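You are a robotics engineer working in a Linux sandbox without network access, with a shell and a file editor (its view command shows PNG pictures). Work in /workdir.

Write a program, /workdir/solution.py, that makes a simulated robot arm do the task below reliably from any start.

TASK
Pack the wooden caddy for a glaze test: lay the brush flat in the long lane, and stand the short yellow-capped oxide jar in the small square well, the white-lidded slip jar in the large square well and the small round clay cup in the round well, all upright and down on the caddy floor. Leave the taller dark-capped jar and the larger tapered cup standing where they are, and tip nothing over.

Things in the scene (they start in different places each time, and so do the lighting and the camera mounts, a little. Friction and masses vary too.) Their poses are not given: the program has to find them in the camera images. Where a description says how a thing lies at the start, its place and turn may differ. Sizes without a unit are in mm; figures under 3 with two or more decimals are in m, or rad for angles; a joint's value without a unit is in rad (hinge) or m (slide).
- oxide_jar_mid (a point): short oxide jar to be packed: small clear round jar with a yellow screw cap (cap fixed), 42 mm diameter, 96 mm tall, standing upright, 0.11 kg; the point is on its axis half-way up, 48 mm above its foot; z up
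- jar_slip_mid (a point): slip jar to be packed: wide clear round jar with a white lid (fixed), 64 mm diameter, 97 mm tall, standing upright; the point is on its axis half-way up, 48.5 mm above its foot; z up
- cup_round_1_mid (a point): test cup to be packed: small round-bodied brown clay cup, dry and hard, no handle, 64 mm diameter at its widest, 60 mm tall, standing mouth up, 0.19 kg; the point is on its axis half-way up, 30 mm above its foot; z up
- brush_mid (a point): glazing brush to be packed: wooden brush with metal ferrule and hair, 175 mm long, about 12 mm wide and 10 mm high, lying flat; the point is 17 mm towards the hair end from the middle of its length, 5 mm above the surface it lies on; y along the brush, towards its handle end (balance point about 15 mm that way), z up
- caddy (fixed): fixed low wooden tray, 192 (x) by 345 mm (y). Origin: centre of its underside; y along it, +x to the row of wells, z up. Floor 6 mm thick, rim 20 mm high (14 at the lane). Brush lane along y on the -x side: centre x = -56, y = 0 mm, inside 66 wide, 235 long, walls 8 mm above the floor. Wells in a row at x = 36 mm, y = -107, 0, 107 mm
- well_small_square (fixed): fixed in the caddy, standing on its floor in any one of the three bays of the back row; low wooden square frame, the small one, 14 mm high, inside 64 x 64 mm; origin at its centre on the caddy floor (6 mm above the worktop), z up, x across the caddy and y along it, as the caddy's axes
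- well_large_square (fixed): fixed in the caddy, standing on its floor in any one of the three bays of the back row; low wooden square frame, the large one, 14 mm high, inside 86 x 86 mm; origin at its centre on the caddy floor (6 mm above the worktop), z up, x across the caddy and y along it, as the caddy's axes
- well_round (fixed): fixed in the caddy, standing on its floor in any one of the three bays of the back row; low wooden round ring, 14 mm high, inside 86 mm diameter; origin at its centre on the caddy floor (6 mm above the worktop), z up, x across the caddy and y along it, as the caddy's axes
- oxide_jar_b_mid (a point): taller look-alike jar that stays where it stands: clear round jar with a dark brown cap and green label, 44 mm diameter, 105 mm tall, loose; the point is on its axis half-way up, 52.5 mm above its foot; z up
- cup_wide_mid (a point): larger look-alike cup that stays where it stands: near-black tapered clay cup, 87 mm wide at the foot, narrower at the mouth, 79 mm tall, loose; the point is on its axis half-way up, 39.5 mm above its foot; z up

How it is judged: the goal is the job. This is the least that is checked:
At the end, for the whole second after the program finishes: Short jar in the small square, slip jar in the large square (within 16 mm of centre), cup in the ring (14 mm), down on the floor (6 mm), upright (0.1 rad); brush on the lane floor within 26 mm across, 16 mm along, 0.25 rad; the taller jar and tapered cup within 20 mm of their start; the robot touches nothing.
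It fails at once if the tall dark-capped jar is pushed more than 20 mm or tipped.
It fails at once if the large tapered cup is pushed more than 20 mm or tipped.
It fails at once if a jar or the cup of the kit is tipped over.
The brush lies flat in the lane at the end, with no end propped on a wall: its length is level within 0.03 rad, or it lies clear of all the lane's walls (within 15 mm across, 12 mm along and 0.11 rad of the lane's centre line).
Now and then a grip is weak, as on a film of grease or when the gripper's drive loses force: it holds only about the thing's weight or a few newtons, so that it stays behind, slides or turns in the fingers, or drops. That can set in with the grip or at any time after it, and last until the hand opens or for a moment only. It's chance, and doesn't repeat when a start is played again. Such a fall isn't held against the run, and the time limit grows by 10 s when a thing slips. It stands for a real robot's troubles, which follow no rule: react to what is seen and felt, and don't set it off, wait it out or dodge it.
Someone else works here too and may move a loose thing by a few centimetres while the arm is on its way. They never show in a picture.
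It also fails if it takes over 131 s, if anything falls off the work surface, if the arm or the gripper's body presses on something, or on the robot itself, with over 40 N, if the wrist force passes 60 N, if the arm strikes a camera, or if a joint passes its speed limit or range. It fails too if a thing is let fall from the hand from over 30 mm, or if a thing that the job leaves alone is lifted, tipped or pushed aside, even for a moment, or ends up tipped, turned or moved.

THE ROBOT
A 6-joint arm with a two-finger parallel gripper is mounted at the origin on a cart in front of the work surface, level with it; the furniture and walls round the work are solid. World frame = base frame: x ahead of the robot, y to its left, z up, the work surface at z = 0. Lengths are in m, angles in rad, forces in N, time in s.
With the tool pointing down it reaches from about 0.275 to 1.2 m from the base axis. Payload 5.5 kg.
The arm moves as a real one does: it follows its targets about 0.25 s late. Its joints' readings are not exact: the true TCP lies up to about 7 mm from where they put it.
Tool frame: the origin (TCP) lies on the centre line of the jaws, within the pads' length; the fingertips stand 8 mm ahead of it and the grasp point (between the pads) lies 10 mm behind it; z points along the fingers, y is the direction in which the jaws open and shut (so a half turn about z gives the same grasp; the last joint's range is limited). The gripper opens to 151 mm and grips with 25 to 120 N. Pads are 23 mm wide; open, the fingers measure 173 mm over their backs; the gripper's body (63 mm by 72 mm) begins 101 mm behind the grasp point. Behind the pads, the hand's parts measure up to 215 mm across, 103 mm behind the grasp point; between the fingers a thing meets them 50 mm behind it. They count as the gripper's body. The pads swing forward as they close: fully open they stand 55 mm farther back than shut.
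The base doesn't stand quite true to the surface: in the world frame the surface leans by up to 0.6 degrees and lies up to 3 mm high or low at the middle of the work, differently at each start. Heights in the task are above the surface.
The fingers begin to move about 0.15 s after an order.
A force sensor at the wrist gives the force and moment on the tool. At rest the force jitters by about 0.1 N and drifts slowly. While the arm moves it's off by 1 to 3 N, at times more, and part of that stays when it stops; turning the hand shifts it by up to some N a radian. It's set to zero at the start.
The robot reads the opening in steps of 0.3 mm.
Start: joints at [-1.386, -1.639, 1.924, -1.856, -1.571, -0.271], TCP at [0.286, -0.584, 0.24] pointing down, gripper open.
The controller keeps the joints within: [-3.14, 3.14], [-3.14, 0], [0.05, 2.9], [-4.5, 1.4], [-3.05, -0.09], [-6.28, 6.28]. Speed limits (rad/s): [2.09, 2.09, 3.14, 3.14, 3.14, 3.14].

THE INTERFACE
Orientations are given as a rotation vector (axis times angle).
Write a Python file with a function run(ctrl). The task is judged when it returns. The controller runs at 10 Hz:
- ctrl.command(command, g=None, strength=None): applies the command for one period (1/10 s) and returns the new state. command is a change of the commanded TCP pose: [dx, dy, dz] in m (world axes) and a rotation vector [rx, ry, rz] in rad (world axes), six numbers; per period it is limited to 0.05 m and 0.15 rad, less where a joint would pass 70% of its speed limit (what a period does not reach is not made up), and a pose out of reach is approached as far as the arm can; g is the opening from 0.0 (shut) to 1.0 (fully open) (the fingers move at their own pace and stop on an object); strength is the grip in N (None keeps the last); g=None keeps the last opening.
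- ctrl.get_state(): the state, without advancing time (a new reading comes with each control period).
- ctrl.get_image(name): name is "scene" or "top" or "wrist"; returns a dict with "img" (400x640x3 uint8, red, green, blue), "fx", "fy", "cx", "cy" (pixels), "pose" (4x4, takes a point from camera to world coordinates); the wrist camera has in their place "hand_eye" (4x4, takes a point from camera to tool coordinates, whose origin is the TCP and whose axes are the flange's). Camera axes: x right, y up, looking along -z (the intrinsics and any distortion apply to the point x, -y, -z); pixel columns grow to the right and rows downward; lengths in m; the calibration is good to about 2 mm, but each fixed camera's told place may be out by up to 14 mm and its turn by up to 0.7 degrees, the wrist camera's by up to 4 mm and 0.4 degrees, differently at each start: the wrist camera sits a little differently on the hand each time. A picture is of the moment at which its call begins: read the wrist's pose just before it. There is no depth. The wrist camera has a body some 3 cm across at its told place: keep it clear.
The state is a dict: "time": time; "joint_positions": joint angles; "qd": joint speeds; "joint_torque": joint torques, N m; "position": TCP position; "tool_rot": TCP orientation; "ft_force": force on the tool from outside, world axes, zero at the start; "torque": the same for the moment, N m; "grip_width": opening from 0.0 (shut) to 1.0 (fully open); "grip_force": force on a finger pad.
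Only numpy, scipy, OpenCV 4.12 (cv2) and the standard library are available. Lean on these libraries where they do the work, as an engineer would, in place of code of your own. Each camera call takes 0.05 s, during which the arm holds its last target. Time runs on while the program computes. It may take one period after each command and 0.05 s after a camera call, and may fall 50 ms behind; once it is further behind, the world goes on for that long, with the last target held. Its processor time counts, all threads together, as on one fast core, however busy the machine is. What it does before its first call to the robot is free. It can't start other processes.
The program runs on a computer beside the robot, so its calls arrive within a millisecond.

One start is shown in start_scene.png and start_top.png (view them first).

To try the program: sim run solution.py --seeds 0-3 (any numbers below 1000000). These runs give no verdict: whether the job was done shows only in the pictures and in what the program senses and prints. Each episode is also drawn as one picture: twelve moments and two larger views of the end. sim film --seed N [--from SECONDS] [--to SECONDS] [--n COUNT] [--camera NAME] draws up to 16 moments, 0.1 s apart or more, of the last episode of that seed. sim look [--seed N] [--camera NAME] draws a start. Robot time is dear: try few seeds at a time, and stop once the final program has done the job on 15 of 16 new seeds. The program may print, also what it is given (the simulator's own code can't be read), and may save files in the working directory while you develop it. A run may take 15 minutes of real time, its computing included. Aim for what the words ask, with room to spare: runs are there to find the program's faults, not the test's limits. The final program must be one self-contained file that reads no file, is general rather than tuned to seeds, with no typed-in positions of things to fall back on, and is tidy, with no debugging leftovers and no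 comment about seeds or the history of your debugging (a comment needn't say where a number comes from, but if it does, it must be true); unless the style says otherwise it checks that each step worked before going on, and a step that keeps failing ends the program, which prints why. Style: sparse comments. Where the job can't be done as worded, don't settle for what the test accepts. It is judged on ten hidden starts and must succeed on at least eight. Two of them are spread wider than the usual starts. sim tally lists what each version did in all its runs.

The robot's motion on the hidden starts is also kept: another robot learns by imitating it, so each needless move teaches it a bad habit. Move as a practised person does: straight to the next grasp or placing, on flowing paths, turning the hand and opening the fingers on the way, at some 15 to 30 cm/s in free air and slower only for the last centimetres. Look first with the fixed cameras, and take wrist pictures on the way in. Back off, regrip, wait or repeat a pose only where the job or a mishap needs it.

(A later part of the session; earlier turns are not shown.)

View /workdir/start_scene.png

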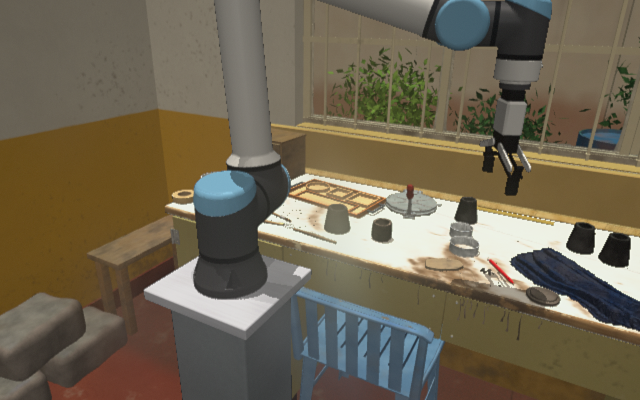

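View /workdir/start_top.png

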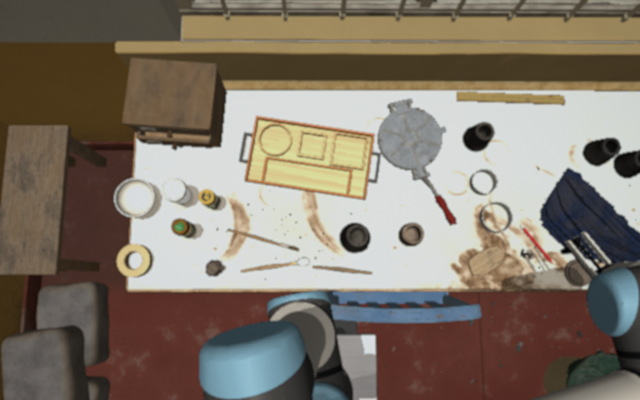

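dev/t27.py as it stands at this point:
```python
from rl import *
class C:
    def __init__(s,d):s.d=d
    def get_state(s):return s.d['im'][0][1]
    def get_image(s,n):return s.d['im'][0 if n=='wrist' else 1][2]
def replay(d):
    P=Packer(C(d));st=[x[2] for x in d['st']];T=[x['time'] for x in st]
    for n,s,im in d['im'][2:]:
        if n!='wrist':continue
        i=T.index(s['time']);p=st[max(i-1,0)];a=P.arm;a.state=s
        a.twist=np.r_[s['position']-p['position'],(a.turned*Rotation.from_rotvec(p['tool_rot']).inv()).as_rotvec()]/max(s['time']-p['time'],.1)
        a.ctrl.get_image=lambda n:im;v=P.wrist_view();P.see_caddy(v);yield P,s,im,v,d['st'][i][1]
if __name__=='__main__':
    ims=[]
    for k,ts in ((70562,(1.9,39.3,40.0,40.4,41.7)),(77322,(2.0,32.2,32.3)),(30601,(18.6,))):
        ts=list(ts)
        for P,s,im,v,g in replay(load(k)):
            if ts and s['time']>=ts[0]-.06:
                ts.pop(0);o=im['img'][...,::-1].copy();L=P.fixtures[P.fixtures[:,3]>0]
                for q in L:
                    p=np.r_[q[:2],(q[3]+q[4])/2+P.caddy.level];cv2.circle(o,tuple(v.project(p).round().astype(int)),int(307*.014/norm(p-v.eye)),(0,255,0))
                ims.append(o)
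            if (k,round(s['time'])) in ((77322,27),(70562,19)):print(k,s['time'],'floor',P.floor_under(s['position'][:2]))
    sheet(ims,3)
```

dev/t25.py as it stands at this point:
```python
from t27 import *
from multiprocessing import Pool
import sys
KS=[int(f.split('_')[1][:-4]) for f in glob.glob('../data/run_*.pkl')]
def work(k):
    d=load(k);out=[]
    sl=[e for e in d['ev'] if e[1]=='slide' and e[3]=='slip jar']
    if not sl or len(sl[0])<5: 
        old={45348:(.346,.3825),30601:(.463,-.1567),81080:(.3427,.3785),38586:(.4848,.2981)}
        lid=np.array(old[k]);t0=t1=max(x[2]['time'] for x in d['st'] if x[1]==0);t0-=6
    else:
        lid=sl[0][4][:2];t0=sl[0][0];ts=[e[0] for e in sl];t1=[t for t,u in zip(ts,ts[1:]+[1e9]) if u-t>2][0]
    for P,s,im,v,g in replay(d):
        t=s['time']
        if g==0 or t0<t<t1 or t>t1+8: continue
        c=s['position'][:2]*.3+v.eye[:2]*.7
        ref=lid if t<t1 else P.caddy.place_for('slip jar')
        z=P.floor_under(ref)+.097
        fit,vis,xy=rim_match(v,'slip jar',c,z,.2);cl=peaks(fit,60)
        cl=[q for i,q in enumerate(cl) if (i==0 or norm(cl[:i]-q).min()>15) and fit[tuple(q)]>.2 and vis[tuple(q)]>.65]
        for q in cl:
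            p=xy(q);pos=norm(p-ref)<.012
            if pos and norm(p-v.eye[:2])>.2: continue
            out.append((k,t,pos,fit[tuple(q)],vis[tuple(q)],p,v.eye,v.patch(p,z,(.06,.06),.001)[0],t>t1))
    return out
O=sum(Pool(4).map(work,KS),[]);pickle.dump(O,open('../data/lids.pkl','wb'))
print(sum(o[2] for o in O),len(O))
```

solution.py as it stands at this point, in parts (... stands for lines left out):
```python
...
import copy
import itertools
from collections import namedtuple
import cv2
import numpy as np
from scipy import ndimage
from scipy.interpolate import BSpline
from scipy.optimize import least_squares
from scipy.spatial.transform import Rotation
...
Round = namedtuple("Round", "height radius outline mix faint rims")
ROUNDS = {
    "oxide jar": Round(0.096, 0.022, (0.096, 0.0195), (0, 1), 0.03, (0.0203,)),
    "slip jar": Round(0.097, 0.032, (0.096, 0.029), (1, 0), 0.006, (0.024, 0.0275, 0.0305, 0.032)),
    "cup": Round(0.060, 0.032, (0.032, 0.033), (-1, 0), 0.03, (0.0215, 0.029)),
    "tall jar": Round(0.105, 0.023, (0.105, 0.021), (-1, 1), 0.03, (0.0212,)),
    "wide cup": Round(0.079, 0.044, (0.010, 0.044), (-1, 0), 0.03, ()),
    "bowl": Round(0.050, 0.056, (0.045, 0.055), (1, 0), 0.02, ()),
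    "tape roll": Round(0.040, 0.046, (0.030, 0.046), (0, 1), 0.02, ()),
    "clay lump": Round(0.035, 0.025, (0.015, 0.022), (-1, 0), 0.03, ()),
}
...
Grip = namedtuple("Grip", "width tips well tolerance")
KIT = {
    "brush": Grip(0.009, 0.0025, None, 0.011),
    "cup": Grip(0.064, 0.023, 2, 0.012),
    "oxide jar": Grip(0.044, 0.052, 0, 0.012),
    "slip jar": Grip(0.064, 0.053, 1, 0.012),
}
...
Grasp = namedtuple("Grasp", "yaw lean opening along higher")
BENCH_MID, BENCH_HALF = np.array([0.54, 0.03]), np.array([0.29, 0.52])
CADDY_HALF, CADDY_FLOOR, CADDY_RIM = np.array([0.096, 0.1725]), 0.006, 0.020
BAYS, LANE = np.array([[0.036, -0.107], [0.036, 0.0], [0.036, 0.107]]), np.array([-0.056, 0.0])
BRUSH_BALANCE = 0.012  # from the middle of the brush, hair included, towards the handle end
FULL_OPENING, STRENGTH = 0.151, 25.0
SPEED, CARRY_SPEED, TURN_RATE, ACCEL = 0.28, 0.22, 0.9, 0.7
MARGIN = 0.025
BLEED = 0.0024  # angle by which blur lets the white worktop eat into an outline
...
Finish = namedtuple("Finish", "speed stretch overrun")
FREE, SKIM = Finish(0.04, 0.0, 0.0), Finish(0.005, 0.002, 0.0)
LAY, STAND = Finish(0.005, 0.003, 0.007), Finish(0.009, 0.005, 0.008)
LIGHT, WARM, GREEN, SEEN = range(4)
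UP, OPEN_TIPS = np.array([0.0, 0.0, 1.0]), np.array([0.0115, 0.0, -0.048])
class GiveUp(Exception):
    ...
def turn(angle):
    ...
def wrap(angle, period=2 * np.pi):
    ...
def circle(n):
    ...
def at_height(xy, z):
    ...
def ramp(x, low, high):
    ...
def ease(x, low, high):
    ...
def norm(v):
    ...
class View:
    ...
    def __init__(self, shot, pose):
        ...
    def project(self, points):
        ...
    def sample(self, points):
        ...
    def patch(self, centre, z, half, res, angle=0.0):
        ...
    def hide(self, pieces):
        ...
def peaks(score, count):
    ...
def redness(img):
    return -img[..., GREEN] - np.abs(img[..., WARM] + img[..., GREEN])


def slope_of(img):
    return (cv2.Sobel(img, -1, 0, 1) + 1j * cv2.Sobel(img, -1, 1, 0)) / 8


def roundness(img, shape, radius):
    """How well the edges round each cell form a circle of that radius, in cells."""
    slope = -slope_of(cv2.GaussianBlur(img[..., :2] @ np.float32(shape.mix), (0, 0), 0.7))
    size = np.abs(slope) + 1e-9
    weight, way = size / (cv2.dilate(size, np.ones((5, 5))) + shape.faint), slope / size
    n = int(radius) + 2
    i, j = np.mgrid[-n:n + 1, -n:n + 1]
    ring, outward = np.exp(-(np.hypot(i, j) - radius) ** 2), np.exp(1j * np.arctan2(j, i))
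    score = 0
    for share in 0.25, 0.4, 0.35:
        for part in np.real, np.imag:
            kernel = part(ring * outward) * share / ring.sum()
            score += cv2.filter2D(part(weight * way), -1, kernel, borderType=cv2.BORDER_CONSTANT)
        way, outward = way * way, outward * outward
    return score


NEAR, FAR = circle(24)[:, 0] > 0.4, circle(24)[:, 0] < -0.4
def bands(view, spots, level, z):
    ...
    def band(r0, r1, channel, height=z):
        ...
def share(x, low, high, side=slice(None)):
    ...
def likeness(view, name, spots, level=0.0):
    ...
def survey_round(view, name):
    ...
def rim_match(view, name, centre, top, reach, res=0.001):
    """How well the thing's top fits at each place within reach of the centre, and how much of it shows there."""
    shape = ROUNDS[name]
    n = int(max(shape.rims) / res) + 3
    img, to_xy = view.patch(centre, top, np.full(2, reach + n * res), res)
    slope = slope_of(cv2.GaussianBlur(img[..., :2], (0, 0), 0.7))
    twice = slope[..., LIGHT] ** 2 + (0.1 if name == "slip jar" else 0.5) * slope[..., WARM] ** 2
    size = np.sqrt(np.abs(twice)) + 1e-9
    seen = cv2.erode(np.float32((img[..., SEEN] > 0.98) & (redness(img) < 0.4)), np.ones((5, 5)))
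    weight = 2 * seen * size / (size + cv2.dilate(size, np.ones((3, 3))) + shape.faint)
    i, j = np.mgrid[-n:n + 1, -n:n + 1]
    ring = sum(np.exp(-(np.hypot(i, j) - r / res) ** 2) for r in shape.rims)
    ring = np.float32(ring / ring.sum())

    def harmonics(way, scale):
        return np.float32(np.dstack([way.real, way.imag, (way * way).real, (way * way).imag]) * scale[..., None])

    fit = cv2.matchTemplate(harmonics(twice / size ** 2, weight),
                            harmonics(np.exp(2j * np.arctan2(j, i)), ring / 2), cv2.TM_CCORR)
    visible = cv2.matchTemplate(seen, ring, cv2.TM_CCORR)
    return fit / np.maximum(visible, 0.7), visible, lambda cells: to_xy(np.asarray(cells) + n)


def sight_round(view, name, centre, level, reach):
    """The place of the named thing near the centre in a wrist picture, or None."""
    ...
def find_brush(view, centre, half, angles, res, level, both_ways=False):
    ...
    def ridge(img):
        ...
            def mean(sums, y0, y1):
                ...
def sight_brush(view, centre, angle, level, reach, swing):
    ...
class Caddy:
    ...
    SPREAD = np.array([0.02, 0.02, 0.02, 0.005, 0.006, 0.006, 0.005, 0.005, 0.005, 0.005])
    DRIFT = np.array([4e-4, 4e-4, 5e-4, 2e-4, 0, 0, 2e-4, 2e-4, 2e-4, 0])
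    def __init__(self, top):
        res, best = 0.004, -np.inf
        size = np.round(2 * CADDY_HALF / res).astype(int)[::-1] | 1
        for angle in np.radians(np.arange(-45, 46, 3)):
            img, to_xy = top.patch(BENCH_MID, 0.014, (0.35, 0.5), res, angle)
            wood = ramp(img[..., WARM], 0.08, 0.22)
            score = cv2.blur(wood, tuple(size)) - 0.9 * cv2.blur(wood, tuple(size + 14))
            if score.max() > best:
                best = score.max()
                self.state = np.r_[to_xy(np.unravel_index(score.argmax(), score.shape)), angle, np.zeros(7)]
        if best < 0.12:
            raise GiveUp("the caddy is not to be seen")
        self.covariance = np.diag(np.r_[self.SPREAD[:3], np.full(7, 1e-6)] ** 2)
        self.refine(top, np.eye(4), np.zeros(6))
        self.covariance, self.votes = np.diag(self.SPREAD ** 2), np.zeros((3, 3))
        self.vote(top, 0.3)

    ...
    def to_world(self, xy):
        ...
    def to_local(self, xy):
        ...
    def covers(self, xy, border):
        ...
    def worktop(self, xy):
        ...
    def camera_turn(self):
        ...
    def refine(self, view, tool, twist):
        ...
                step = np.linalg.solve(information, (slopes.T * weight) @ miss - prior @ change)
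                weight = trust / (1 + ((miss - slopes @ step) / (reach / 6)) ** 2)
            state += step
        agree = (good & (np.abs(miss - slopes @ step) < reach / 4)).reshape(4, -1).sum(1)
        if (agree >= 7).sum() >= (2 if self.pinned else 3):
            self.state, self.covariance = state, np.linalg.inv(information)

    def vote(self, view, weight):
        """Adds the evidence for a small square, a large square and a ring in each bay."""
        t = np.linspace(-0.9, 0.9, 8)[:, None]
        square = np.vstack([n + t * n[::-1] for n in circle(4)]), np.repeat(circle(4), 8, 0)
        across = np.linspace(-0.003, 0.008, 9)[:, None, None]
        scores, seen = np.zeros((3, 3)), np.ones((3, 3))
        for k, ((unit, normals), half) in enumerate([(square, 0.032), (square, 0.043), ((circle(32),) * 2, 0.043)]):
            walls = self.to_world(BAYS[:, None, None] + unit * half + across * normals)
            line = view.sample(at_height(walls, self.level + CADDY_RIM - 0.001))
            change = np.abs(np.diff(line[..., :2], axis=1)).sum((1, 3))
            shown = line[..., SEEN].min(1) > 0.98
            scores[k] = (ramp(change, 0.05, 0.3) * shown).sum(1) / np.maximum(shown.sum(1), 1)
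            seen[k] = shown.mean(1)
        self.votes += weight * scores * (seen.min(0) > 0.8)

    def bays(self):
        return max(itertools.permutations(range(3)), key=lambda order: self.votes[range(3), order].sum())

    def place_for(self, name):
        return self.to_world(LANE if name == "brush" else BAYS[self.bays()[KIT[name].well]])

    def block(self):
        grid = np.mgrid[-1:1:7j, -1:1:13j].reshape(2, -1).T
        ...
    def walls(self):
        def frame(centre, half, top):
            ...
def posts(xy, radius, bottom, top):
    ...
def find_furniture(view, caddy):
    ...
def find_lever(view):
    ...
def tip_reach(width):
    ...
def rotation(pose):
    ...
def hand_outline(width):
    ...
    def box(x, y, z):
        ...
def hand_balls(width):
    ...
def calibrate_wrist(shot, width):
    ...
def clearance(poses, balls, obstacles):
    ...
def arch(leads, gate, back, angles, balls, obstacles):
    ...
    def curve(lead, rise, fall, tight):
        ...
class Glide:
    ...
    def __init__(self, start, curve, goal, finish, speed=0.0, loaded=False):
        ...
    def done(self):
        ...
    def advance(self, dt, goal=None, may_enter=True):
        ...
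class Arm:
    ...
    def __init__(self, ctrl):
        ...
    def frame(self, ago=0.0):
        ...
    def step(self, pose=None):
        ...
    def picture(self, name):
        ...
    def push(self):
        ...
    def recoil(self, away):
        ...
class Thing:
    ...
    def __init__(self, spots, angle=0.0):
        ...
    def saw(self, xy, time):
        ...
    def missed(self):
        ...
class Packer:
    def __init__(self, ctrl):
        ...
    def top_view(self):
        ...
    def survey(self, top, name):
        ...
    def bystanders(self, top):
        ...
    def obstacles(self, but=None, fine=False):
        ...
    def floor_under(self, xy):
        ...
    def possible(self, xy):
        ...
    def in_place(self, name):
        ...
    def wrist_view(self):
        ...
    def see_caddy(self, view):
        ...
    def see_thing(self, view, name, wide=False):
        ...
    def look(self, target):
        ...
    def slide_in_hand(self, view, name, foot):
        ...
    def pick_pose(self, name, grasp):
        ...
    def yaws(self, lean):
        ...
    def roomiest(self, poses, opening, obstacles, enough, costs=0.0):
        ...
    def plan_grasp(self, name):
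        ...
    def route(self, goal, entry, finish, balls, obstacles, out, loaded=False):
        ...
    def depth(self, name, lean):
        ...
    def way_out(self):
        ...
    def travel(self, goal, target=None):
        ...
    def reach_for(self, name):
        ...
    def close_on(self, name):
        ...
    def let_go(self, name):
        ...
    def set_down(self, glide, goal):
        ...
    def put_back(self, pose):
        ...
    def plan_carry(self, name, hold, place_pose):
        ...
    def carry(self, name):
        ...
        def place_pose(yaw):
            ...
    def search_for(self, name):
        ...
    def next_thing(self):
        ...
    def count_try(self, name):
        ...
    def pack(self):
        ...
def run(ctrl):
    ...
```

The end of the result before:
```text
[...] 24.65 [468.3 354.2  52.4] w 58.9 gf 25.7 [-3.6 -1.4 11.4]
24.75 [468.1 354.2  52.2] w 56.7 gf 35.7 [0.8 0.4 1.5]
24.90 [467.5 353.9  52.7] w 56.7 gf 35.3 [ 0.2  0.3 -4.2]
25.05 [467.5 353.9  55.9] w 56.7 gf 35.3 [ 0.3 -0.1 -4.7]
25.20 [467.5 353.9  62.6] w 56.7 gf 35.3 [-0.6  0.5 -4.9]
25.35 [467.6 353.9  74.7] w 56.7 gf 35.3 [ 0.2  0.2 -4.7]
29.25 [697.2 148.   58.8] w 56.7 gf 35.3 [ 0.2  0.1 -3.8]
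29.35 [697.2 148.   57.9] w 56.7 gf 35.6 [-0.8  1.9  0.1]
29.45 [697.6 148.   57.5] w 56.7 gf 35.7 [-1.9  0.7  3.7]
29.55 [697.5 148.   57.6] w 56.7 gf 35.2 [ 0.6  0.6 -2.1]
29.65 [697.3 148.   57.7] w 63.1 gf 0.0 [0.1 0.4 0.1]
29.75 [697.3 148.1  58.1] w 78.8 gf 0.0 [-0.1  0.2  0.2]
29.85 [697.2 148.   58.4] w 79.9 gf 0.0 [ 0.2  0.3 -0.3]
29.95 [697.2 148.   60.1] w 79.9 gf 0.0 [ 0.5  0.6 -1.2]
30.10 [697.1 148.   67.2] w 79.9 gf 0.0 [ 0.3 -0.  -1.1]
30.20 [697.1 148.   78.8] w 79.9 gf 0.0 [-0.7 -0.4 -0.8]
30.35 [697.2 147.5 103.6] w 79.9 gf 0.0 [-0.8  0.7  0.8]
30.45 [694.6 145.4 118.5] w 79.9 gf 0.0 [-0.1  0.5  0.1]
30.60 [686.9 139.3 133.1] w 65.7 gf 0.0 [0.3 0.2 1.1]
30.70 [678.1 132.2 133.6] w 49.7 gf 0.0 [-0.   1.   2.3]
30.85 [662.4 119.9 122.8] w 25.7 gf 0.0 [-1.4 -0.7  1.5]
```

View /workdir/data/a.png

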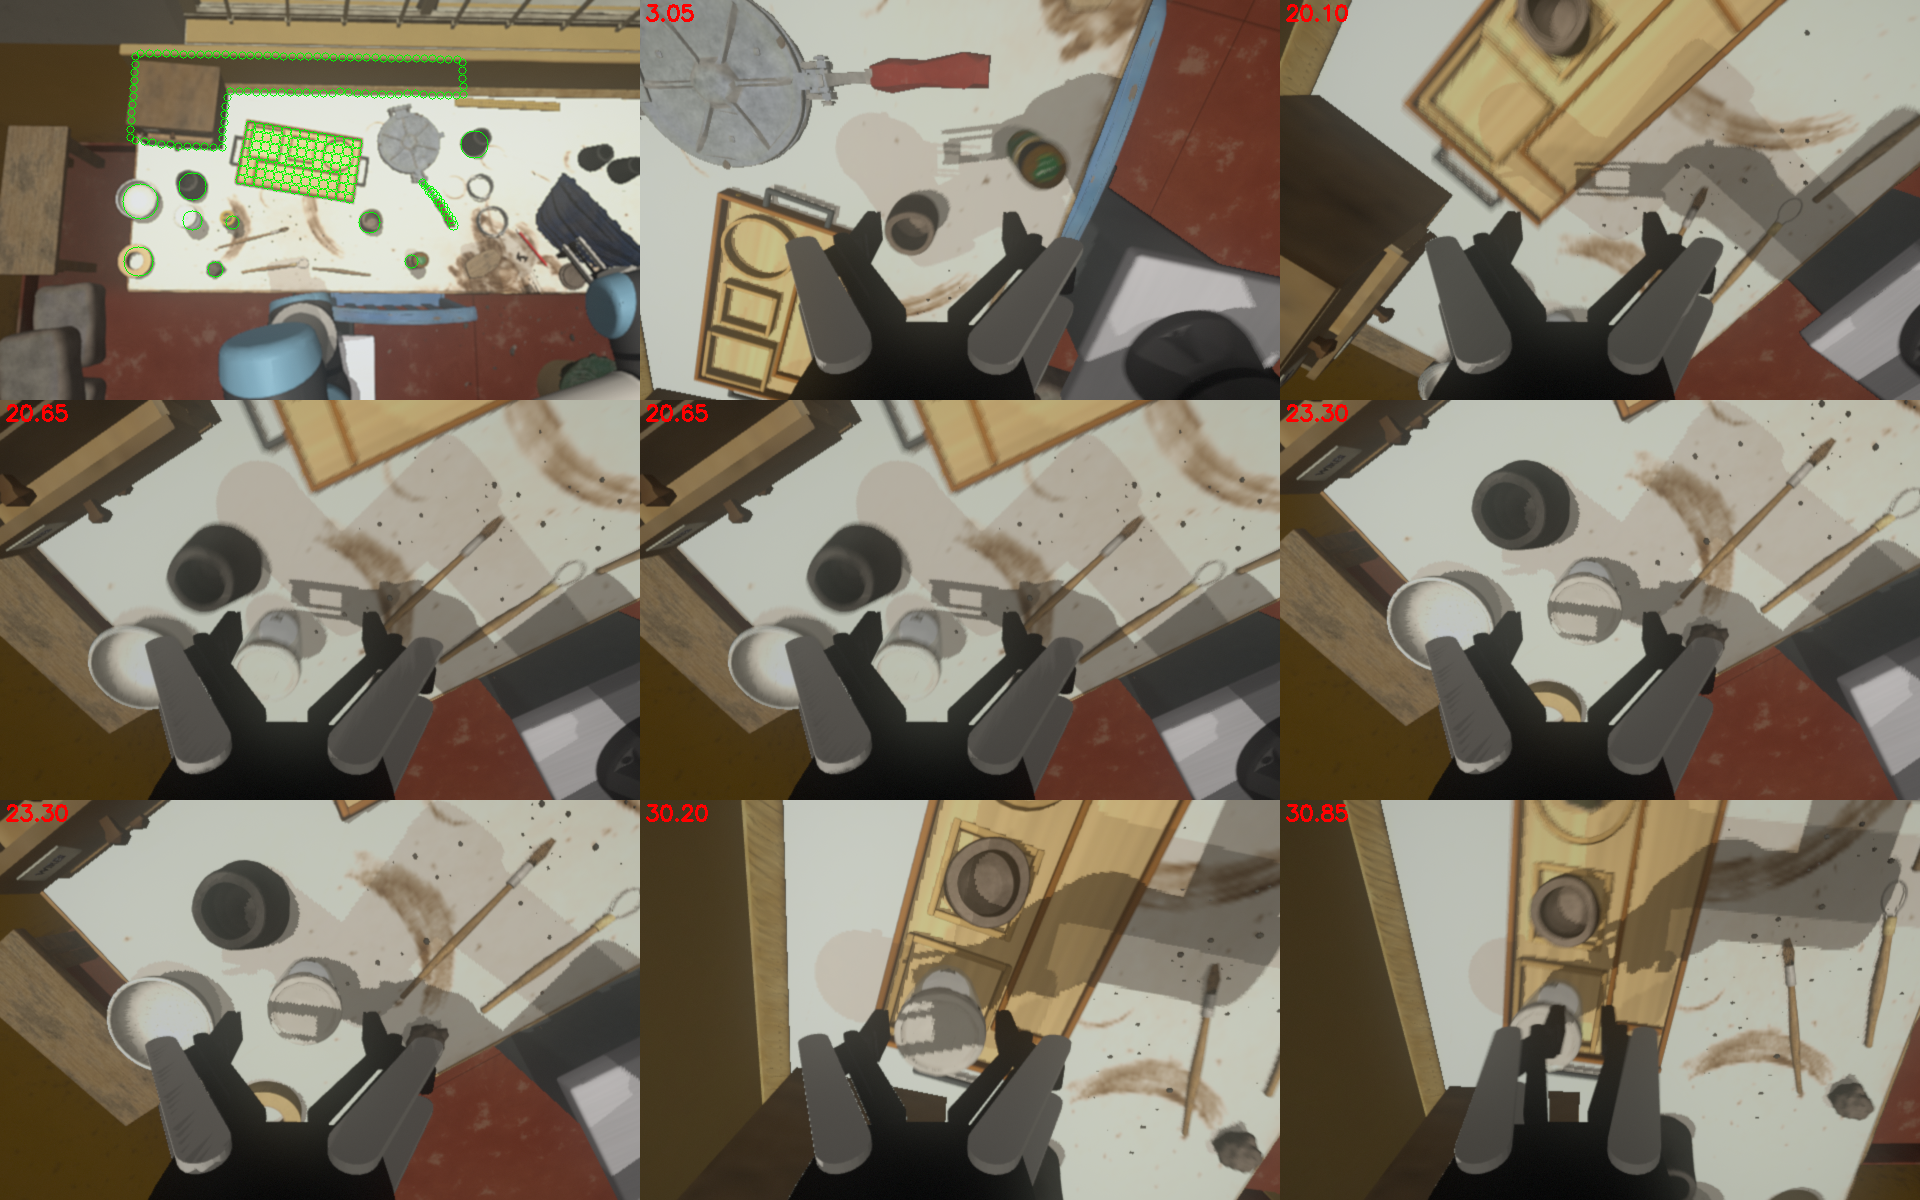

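```bash
cd /workdir/dev && cat > t31.py <<'E'
from t27 import *
import sys
ims=[]
for k in (95926,77183,86584):
    d=load(k);P=Packer(C(d));print(k,'top',(P.caddy.votes/.3).round(2).tolist(),P.caddy.bays());im=d['im'][1][2]
    def pt(v,P):
        p=v.patch(P.caddy.xy,P.caddy.level+.019,(.11,.19),.001,P.caddy.angle)[0]
        return np.clip(np.dstack([p[...,0]*120+230]*3),0,255).astype('u1')*(p[...,3:]>.5).astype('u1')
    ims.append(pt(View(im,im['pose']),P));old=P.caddy.votes.copy();n=0
    for P,s,im,v,g in replay(d):
        if s['time']>10.5:break
        dv=P.caddy.votes-old;old=P.caddy.votes.copy()
        if dv.any():
            if k==95926: print(round(s['time'],1),P.caddy.state[:4].round(4),dv.round(2).tolist(),P.caddy.bays())
            n+=1
            if n in((1,3,6,9,12,15,18)):ims.append(pt(v,P))
    ims+=[ims[0]*0]*(-len(ims)%4)
sheet(ims,4)
E
python t31.py; cat t20.py
```

View /workdir/data/a.png

```text
95926 top [[0.84, 1.0, 0.56], [0.77, 0.68, 1.0], [1.0, 0.89, 0.85]] (1, 2, 0)
2.0 [ 0.649   0.0619 -0.1591  0.0007] [[0.63, 0.69, 0.47], [0.78, 0.9, 0.71], [0.64, 0.9, 0.73]] (0, 2, 1)
2.3 [ 0.6485  0.0614 -0.1589  0.0008] [[0.63, 0.7, 0.47], [0.78, 0.91, 0.71], [0.64, 0.89, 0.73]] (0, 2, 1)
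2.5 [ 0.6483  0.0608 -0.1595  0.0007] [[0.63, 0.67, 0.51], [0.78, 0.92, 0.72], [0.65, 0.93, 0.74]] (0, 2, 1)
2.8 [ 0.648   0.0596 -0.1601  0.0008] [[0.59, 0.72, 0.5], [0.76, 0.92, 0.73], [0.68, 0.97, 0.75]] (0, 2, 1)
3.0 [ 0.6473  0.0581 -0.1604  0.0006] [[0.62, 0.76, 0.5], [0.76, 0.95, 0.75], [0.72, 0.94, 0.76]] (0, 2, 1)
3.2 [ 0.6469  0.0573 -0.1601  0.0004] [[0.68, 0.76, 0.49], [0.79, 0.94, 0.72], [0.75, 0.95, 0.73]] (0, 2, 1)
5.0 [ 0.6469  0.0573 -0.1601  0.0004] [[0.72, 0.0, 0.0], [0.83, 0.0, 0.0], [0.89, 0.0, 0.0]] (0, 2, 1)
5.1 [ 0.6469  0.0573 -0.1601  0.0004] [[0.72, 0.87, 0.0], [0.85, 0.97, 0.0], [0.9, 0.97, 0.0]] (0, 2, 1)
6.5 [ 0.6469  0.0573 -0.1601  0.0004] [[0.71, 0.0, 0.0], [0.83, 0.0, 0.0], [0.86, 0.0, 0.0]] (0, 2, 1)
7.7 [ 0.6469  0.0573 -0.1601  0.0004] [[0.73, 0.0, 0.0], [0.83, 0.0, 0.0], [0.89, 0.0, 0.0]] (1, 0, 2)
7.8 [ 0.6469  0.0573 -0.1601  0.0004] [[0.72, 0.88, 0.0], [0.85, 0.97, 0.0], [0.9, 0.98, 0.0]] (1, 0, 2)
8.0 [ 0.6464  0.0582 -0.162   0.0031] [[0.66, 0.63, 0.0], [0.78, 0.93, 0.0], [0.77, 0.94, 0.0]] (2, 0, 1)
8.2 [ 0.6459  0.0568 -0.1628  0.004 ] [[0.7, 0.84, 0.0], [0.82, 0.96, 0.0], [0.86, 0.99, 0.0]] (2, 0, 1)
9.0 [ 0.6469  0.0512 -0.1736  0.0036] [[0.84, 0.0, 0.0], [0.86, 0.0, 0.0], [1.0, 0.0, 0.0]] (2, 0, 1)
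9.2 [ 0.6469  0.0513 -0.1739  0.0017] [[0.9, 0.0, 0.0], [0.86, 0.0, 0.0], [1.0, 0.0, 0.0]] (2, 0, 1)
9.5 [ 0.6458  0.0511 -0.1728  0.0016] [[0.91, 0.0, 0.0], [0.78, 0.0, 0.0], [1.0, 0.0, 0.0]] (2, 1, 0)
77183 top [[0.95, 0.46, 0.71], [0.72, 0.93, 0.68], [0.76, 0.78, 0.93]] (0, 1, 2)
86584 top [[0.48, 0.97, 0.71], [0.9, 0.71, 0.76], [0.7, 0.8, 0.95]] (1, 0, 2)
import sys;sys.path.insert(0,'..')
from geo import pickle,Cam
from solution import *
import time
T=pickle.load(open('../data/tops.pkl','rb'));LB=pickle.load(open('../data/lb2.pkl','rb'))
class C:
    def __init__(s,k):s.k=k;s.d=pickle.load(open('../data/cap00.pkl','rb'))
    def get_state(s):return s.d['state']
    def get_image(s,n):return T[s.k] if n=='top' else s.d['wrist']
ims=[];tt=[];B=[]
for s in range(96):
    t=time.process_time();P=Packer(C(s));tt.append(time.process_time()-t)
    res=.003;o=Cam(T[s]).rect(.01,.25,.9,-.55,.6,res)[...,::-1].copy()
    px=lambda p:tuple(np.round([(.6-p[1])/res,(.9-p[0])/res]).astype(int))
    for q in P.fixtures: cv2.circle(o,px(q),int(q[2]/res),(0,200,0),1)
    for n,t in P.things.items():
        cv2.circle(o,px(t.xy),3,(0,0,255),-1)
        if n in ROUNDS and norm(t.xy-LB[n,s])>.015: print(s,n,'rank',[round(float(norm(p-LB[n,s])),3) for p in t.spots])
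    b=P.things['brush'];cv2.circle(o,px(b.xy+turn(b.angle)[:,1]*.1),3,(255,0,0),1)
    v=View(T[s],T[s]['pose']);b1=find_brush(v,b.xy,np.array([.01,.01]),[b.angle],.003,0)[0];b2=find_brush(v,np.array([.335,.04]),np.array([.015,.12]),np.radians(np.arange(-10,15,4)),.003,0,True)[0];B.append((round(float(b1-b2),2),round(float(b1),2),s))
    F=P.fixtures;cnt=[int((F[:,2]==ROUNDS[n].radius).sum()) for n in ('wide cup','bowl','tape roll','clay lump')]
    if cnt!=[2,1,1,1]: print(s,'bystanders',cnt)
    gp=P.pick_pose('brush',P.plan_grasp('brush')[0]);tools=np.vstack([np.linspace([.325,.215],[.35,.04],30),np.linspace([.338,.02],[.32,-.14],30)])
    dd=norm(tools-gp[:2]).min()
    if dd<.05: print(s,'tool dist',dd)
    for n in KIT:
        g,room=P.plan_grasp(n);a=np.array(g[:2]);op=g.opening
        if room<.005 or a[1]>0 or g.along or g.higher: print(s,n,np.degrees(a).round(),op,round(room,3),g.along,g.higher)
        if n!='brush':
            u=turn(a[0])[:,1]*(op/2+.011);cv2.line(o,px(P.things[n].xy-u),px(P.things[n].xy+u),(255,0,0),1)
    cv2.putText(o,'%d'%(s),(2,14),0,.5,(0,255,255));ims.append(o)
print(np.mean(tt),sorted(B)[:10])
for j in range(2):cv2.imwrite('../data/m%d.png'%j,np.vstack([np.hstack((ims+[ims[0]]*4)[j*50+i*5:j*50+i*5+5]) for i in range(10)]))
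```

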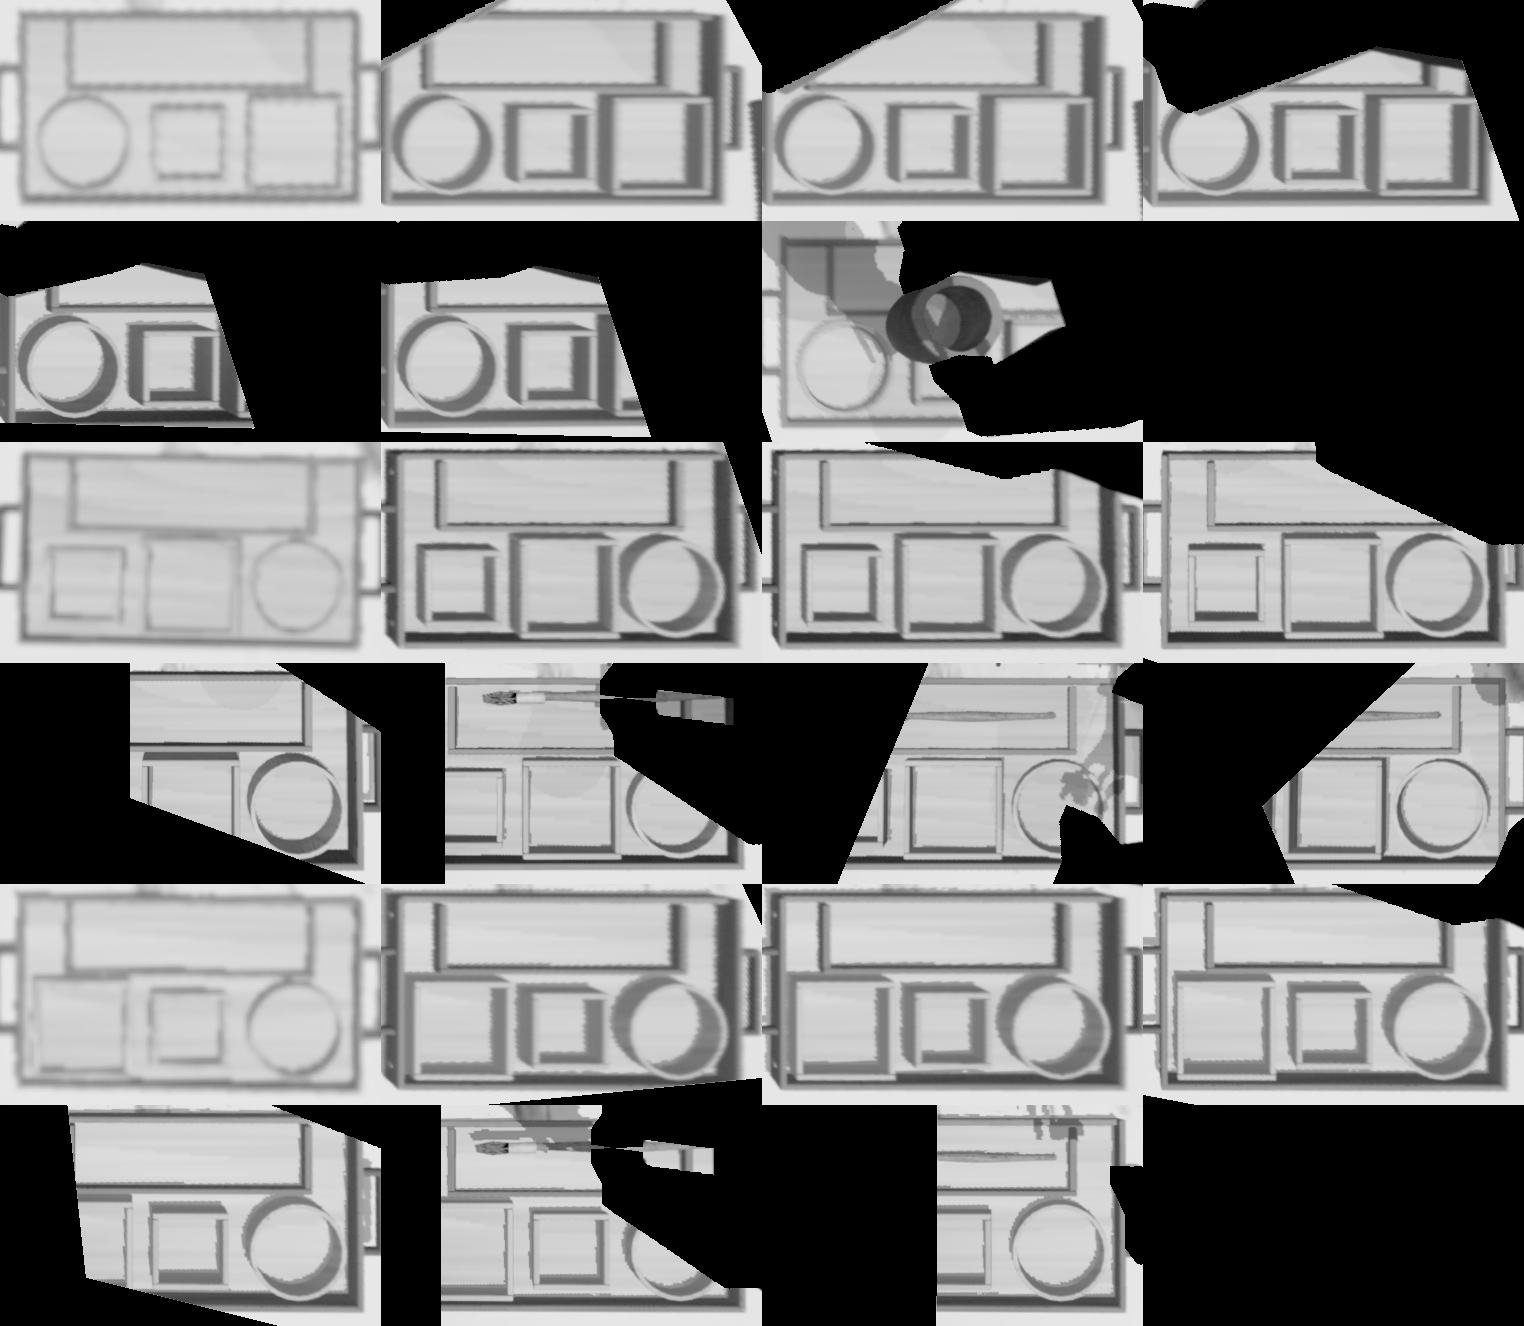

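```bash
cd /workdir && python - <<'E'
s=open('solution.py').read()
i=s.index('    def vote(self');j=s.index('    def bays(self')
s=s[:i]+'''    def vote(self, view, weight):
        """Adds the evidence for a small square, a large square and a ring in each bay seen from nearly above."""
        res = 0.002
        x, y = np.mgrid[-25:26, -25:26] * res
        square, square_way = np.maximum(np.abs(x), np.abs(y)), np.where(np.abs(x) > np.abs(y), 1, -1) + 0j
        shapes = [(square - 0.035, square_way), (square - 0.046, square_way),
                  (np.hypot(x, y) - 0.046, np.exp(2j * np.arctan2(y, x)))]
        for b, bay in enumerate(self.to_world(BAYS)):
            img, _ = view.patch(bay, self.level + CADDY_RIM - 0.003, (0.056, 0.056), res, self.angle)
            if img[..., SEEN].mean() < 0.98 or norm(bay - view.eye[:2]) > 0.45 * view.eye[2]:
                continue
            twice = slope_of(cv2.GaussianBlur(img[..., LIGHT], (0, 0), 0.7)) ** 2
            edges = harmonics(twice / (np.abs(twice) + 1e-12), np.abs(twice) / (np.abs(twice) + 0.02 ** 2))
            for k, (off_wall, way) in enumerate(shapes):
                wall = np.exp(-(off_wall / 0.004) ** 2)
                self.votes[k, b] += weight * cv2.matchTemplate(edges, harmonics(way, wall / wall.sum()), cv2.TM_CCORR).max()

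'''+s[j:]
a=s[s.index('\n    def harmonics(way'):s.index('\n    fit = cv2.matchTemplate(harmonics')]
s=s.replace(a+'\n','')
s=s.replace('''def roundness(img''','''def harmonics(way, scale):
    """Edge directions, given as doubled angles, as channels whose product peaks where two directions agree."""
    return np.float32(np.dstack([way.real, way.imag, (way * way).real, (way * way).imag]) * scale[..., None])


def roundness(img''')
s=s.replace("self.vote(top, 0.3)","self.vote(top, 4.0)")
open('solution.py','w').write(s)
E
cd dev; cat > t32.py <<'E'
from t27 import *
T=pickle.load(open('../data/tops.pkl','rb'));M=[]
def margin(V): a=sorted(V[range(3),o].sum() for o in itertools.permutations(range(3)));return a[-1]-a[-2]
def per(V,o): return [V[k,b]-np.delete(V[:,b],k).max() for k,b in enumerate(o) if V[:,b].any()]
for s in range(96):
    c=Caddy(View(T[s],T[s]['pose']));M.append((round(margin(c.votes/4),2),round(min(per(c.votes/4,c.bays())),2),s,c.bays()))
print(sorted(M)[:8],np.median([m[0] for m in M]))
for f in glob.glob('../data/run_*.pkl'):
    k=int(f.split('_')[1][:-4]);d=load(k);P=Packer(C(d));o=P.caddy.bays();old=P.caddy.votes.copy();R=[]
    for P,s,im,v,g in replay(d):
        if s['time']>13:break
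        dv=P.caddy.votes-old;old=P.caddy.votes.copy();R+=per(dv,o)
    print(k,o,P.caddy.bays(),len(R),np.sort(R)[:4].round(2),np.median(R).round(2))
E
python t32.py
```

```bash
cd /workdir/dev; cat > t33.py <<'E'
from t27 import *
T=pickle.load(open('../data/tops.pkl','rb'));d=load(95926);T=[T[s] for s in range(96)]+[d['im'][1][2]];R=[]
for s,t in enumerate(T):
    v=View(t,t['pose']);c=Caddy(v)
    a=find_brush(v,BENCH_MID+[-.09,0],np.array([.15,.28]),np.radians(np.arange(-90,90,4)),.003,0,True)
    v.hide([at_height(c.to_world(np.array([[1,1],[1,-1],[-1,1],[-1,-1]])*CADDY_HALF),.01)])
    b=find_brush(v,BENCH_MID+[-.09,0],np.array([.15,.28]),np.radians(np.arange(-90,90,4)),.003,0,True)
    t2=find_brush(v,np.array([.335,.04]),np.array([.015,.12]),np.radians(np.arange(-10,15,4)),.003,0,True)
    R.append((b[0],b[0]-t2[0],*b[1],b[2]))
    if norm(a[1]-b[1])>.003 or s==96: print(s,a,b,t2)
R=np.array(R);print(np.percentile(R,[0,2,5,50,95,100],axis=0))
E
python t33.py
```

```text
[(np.float64(0.0), np.float64(-0.14), 14, (1, 0, 2)), (np.float64(0.01), np.float64(-0.28), 26, (2, 0, 1)), (np.float64(0.02), np.float64(-0.16), 56, (0, 1, 2)), (np.float64(0.02), np.float64(-0.13), 0, (2, 1, 0)), (np.float64(0.03), np.float64(-0.17), 1, (0, 2, 1)), (np.float64(0.03), np.float64(0.01), 45, (0, 2, 1)), (np.float64(0.04), np.float64(-0.17), 3, (1, 0, 2)), (np.float64(0.04), np.float64(-0.17), 15, (1, 2, 0))] 0.22
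24197 (2, 0, 1) (2, 0, 1) 0 [] nan
30601 (1, 2, 0) (1, 2, 0) 1 [0.46] 0.46
81080 (1, 0, 2) (1, 0, 2) 1 [0.33] 0.33
38586 (1, 0, 2) (1, 0, 2) 1 [0.61] 0.61
83450 (1, 2, 0) (1, 2, 0) 0 [] nan
48496 (1, 0, 2) (1, 0, 2) 1 [0.13] 0.13
77183 (0, 1, 2) (0, 1, 2) 2 [0.5  0.53] 0.51
61361 (0, 1, 2) (0, 1, 2) 4 [0.45 0.53 0.55 0.56] 0.54
95926 (1, 2, 0) (1, 2, 0) 4 [-0.44 -0.26  0.47  0.5 ] 0.11
77322 (1, 0, 2) (1, 0, 2) 1 [0.55] 0.55
86584 (1, 0, 2) (1, 0, 2) 2 [0.59 0.61] 0.6
45348 (2, 0, 1) (2, 0, 1) 1 [0.54] 0.54
70562 (0, 2, 1) (0, 2, 1) 1 [0.46] 0.46
878 (0, 2, 1) (0, 2, 1) 4 [0.38 0.58 0.66 0.77] 0.62
numpy/_core/fromnumeric.py:3860: RuntimeWarning: Mean of empty slice.
  return _methods._mean(a, axis=axis, dtype=dtype,
numpy/_core/_methods.py:144: RuntimeWarning: invalid value encountered in scalar divide
  ret = ret.dtype.type(ret / rcount)
```

```text
77 (np.float64(1.3122236960274833), array([0.5959, 0.2243]), np.float64(-1.6406094968746698)) (np.float64(1.2804664843423026), array([0.4412, 0.1249]), np.float64(0.3141592653589793)) (np.float64(0.9483260304587229), array([ 0.3284, -0.08  ]), np.float64(3.0368728984701328))
96 (np.float64(1.0454588317871092), array([0.6203, 0.0457]), np.float64(-0.17453292519943275)) (np.float64(0.9604706561565399), array([ 0.3211, -0.0771]), np.float64(-0.10471975511965992)) (np.float64(1.0060482917087419), array([ 0.3198, -0.076 ]), np.float64(-0.10471975511965992))
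[[ 0.9605 -0.0456  0.3211 -0.0771 -0.6632]
 [ 1.0438  0.0822  0.3921 -0.0211 -0.5292]
 [ 1.0895  0.1499  0.4098 -0.0159 -0.3979]
 [ 1.2989  0.3206  0.4449  0.0762 -0.0349]
 [ 1.4331  0.4502  0.4921  0.1823  0.4538]
 [ 1.4697  0.5023  0.5265  0.2111  0.5934]]
```

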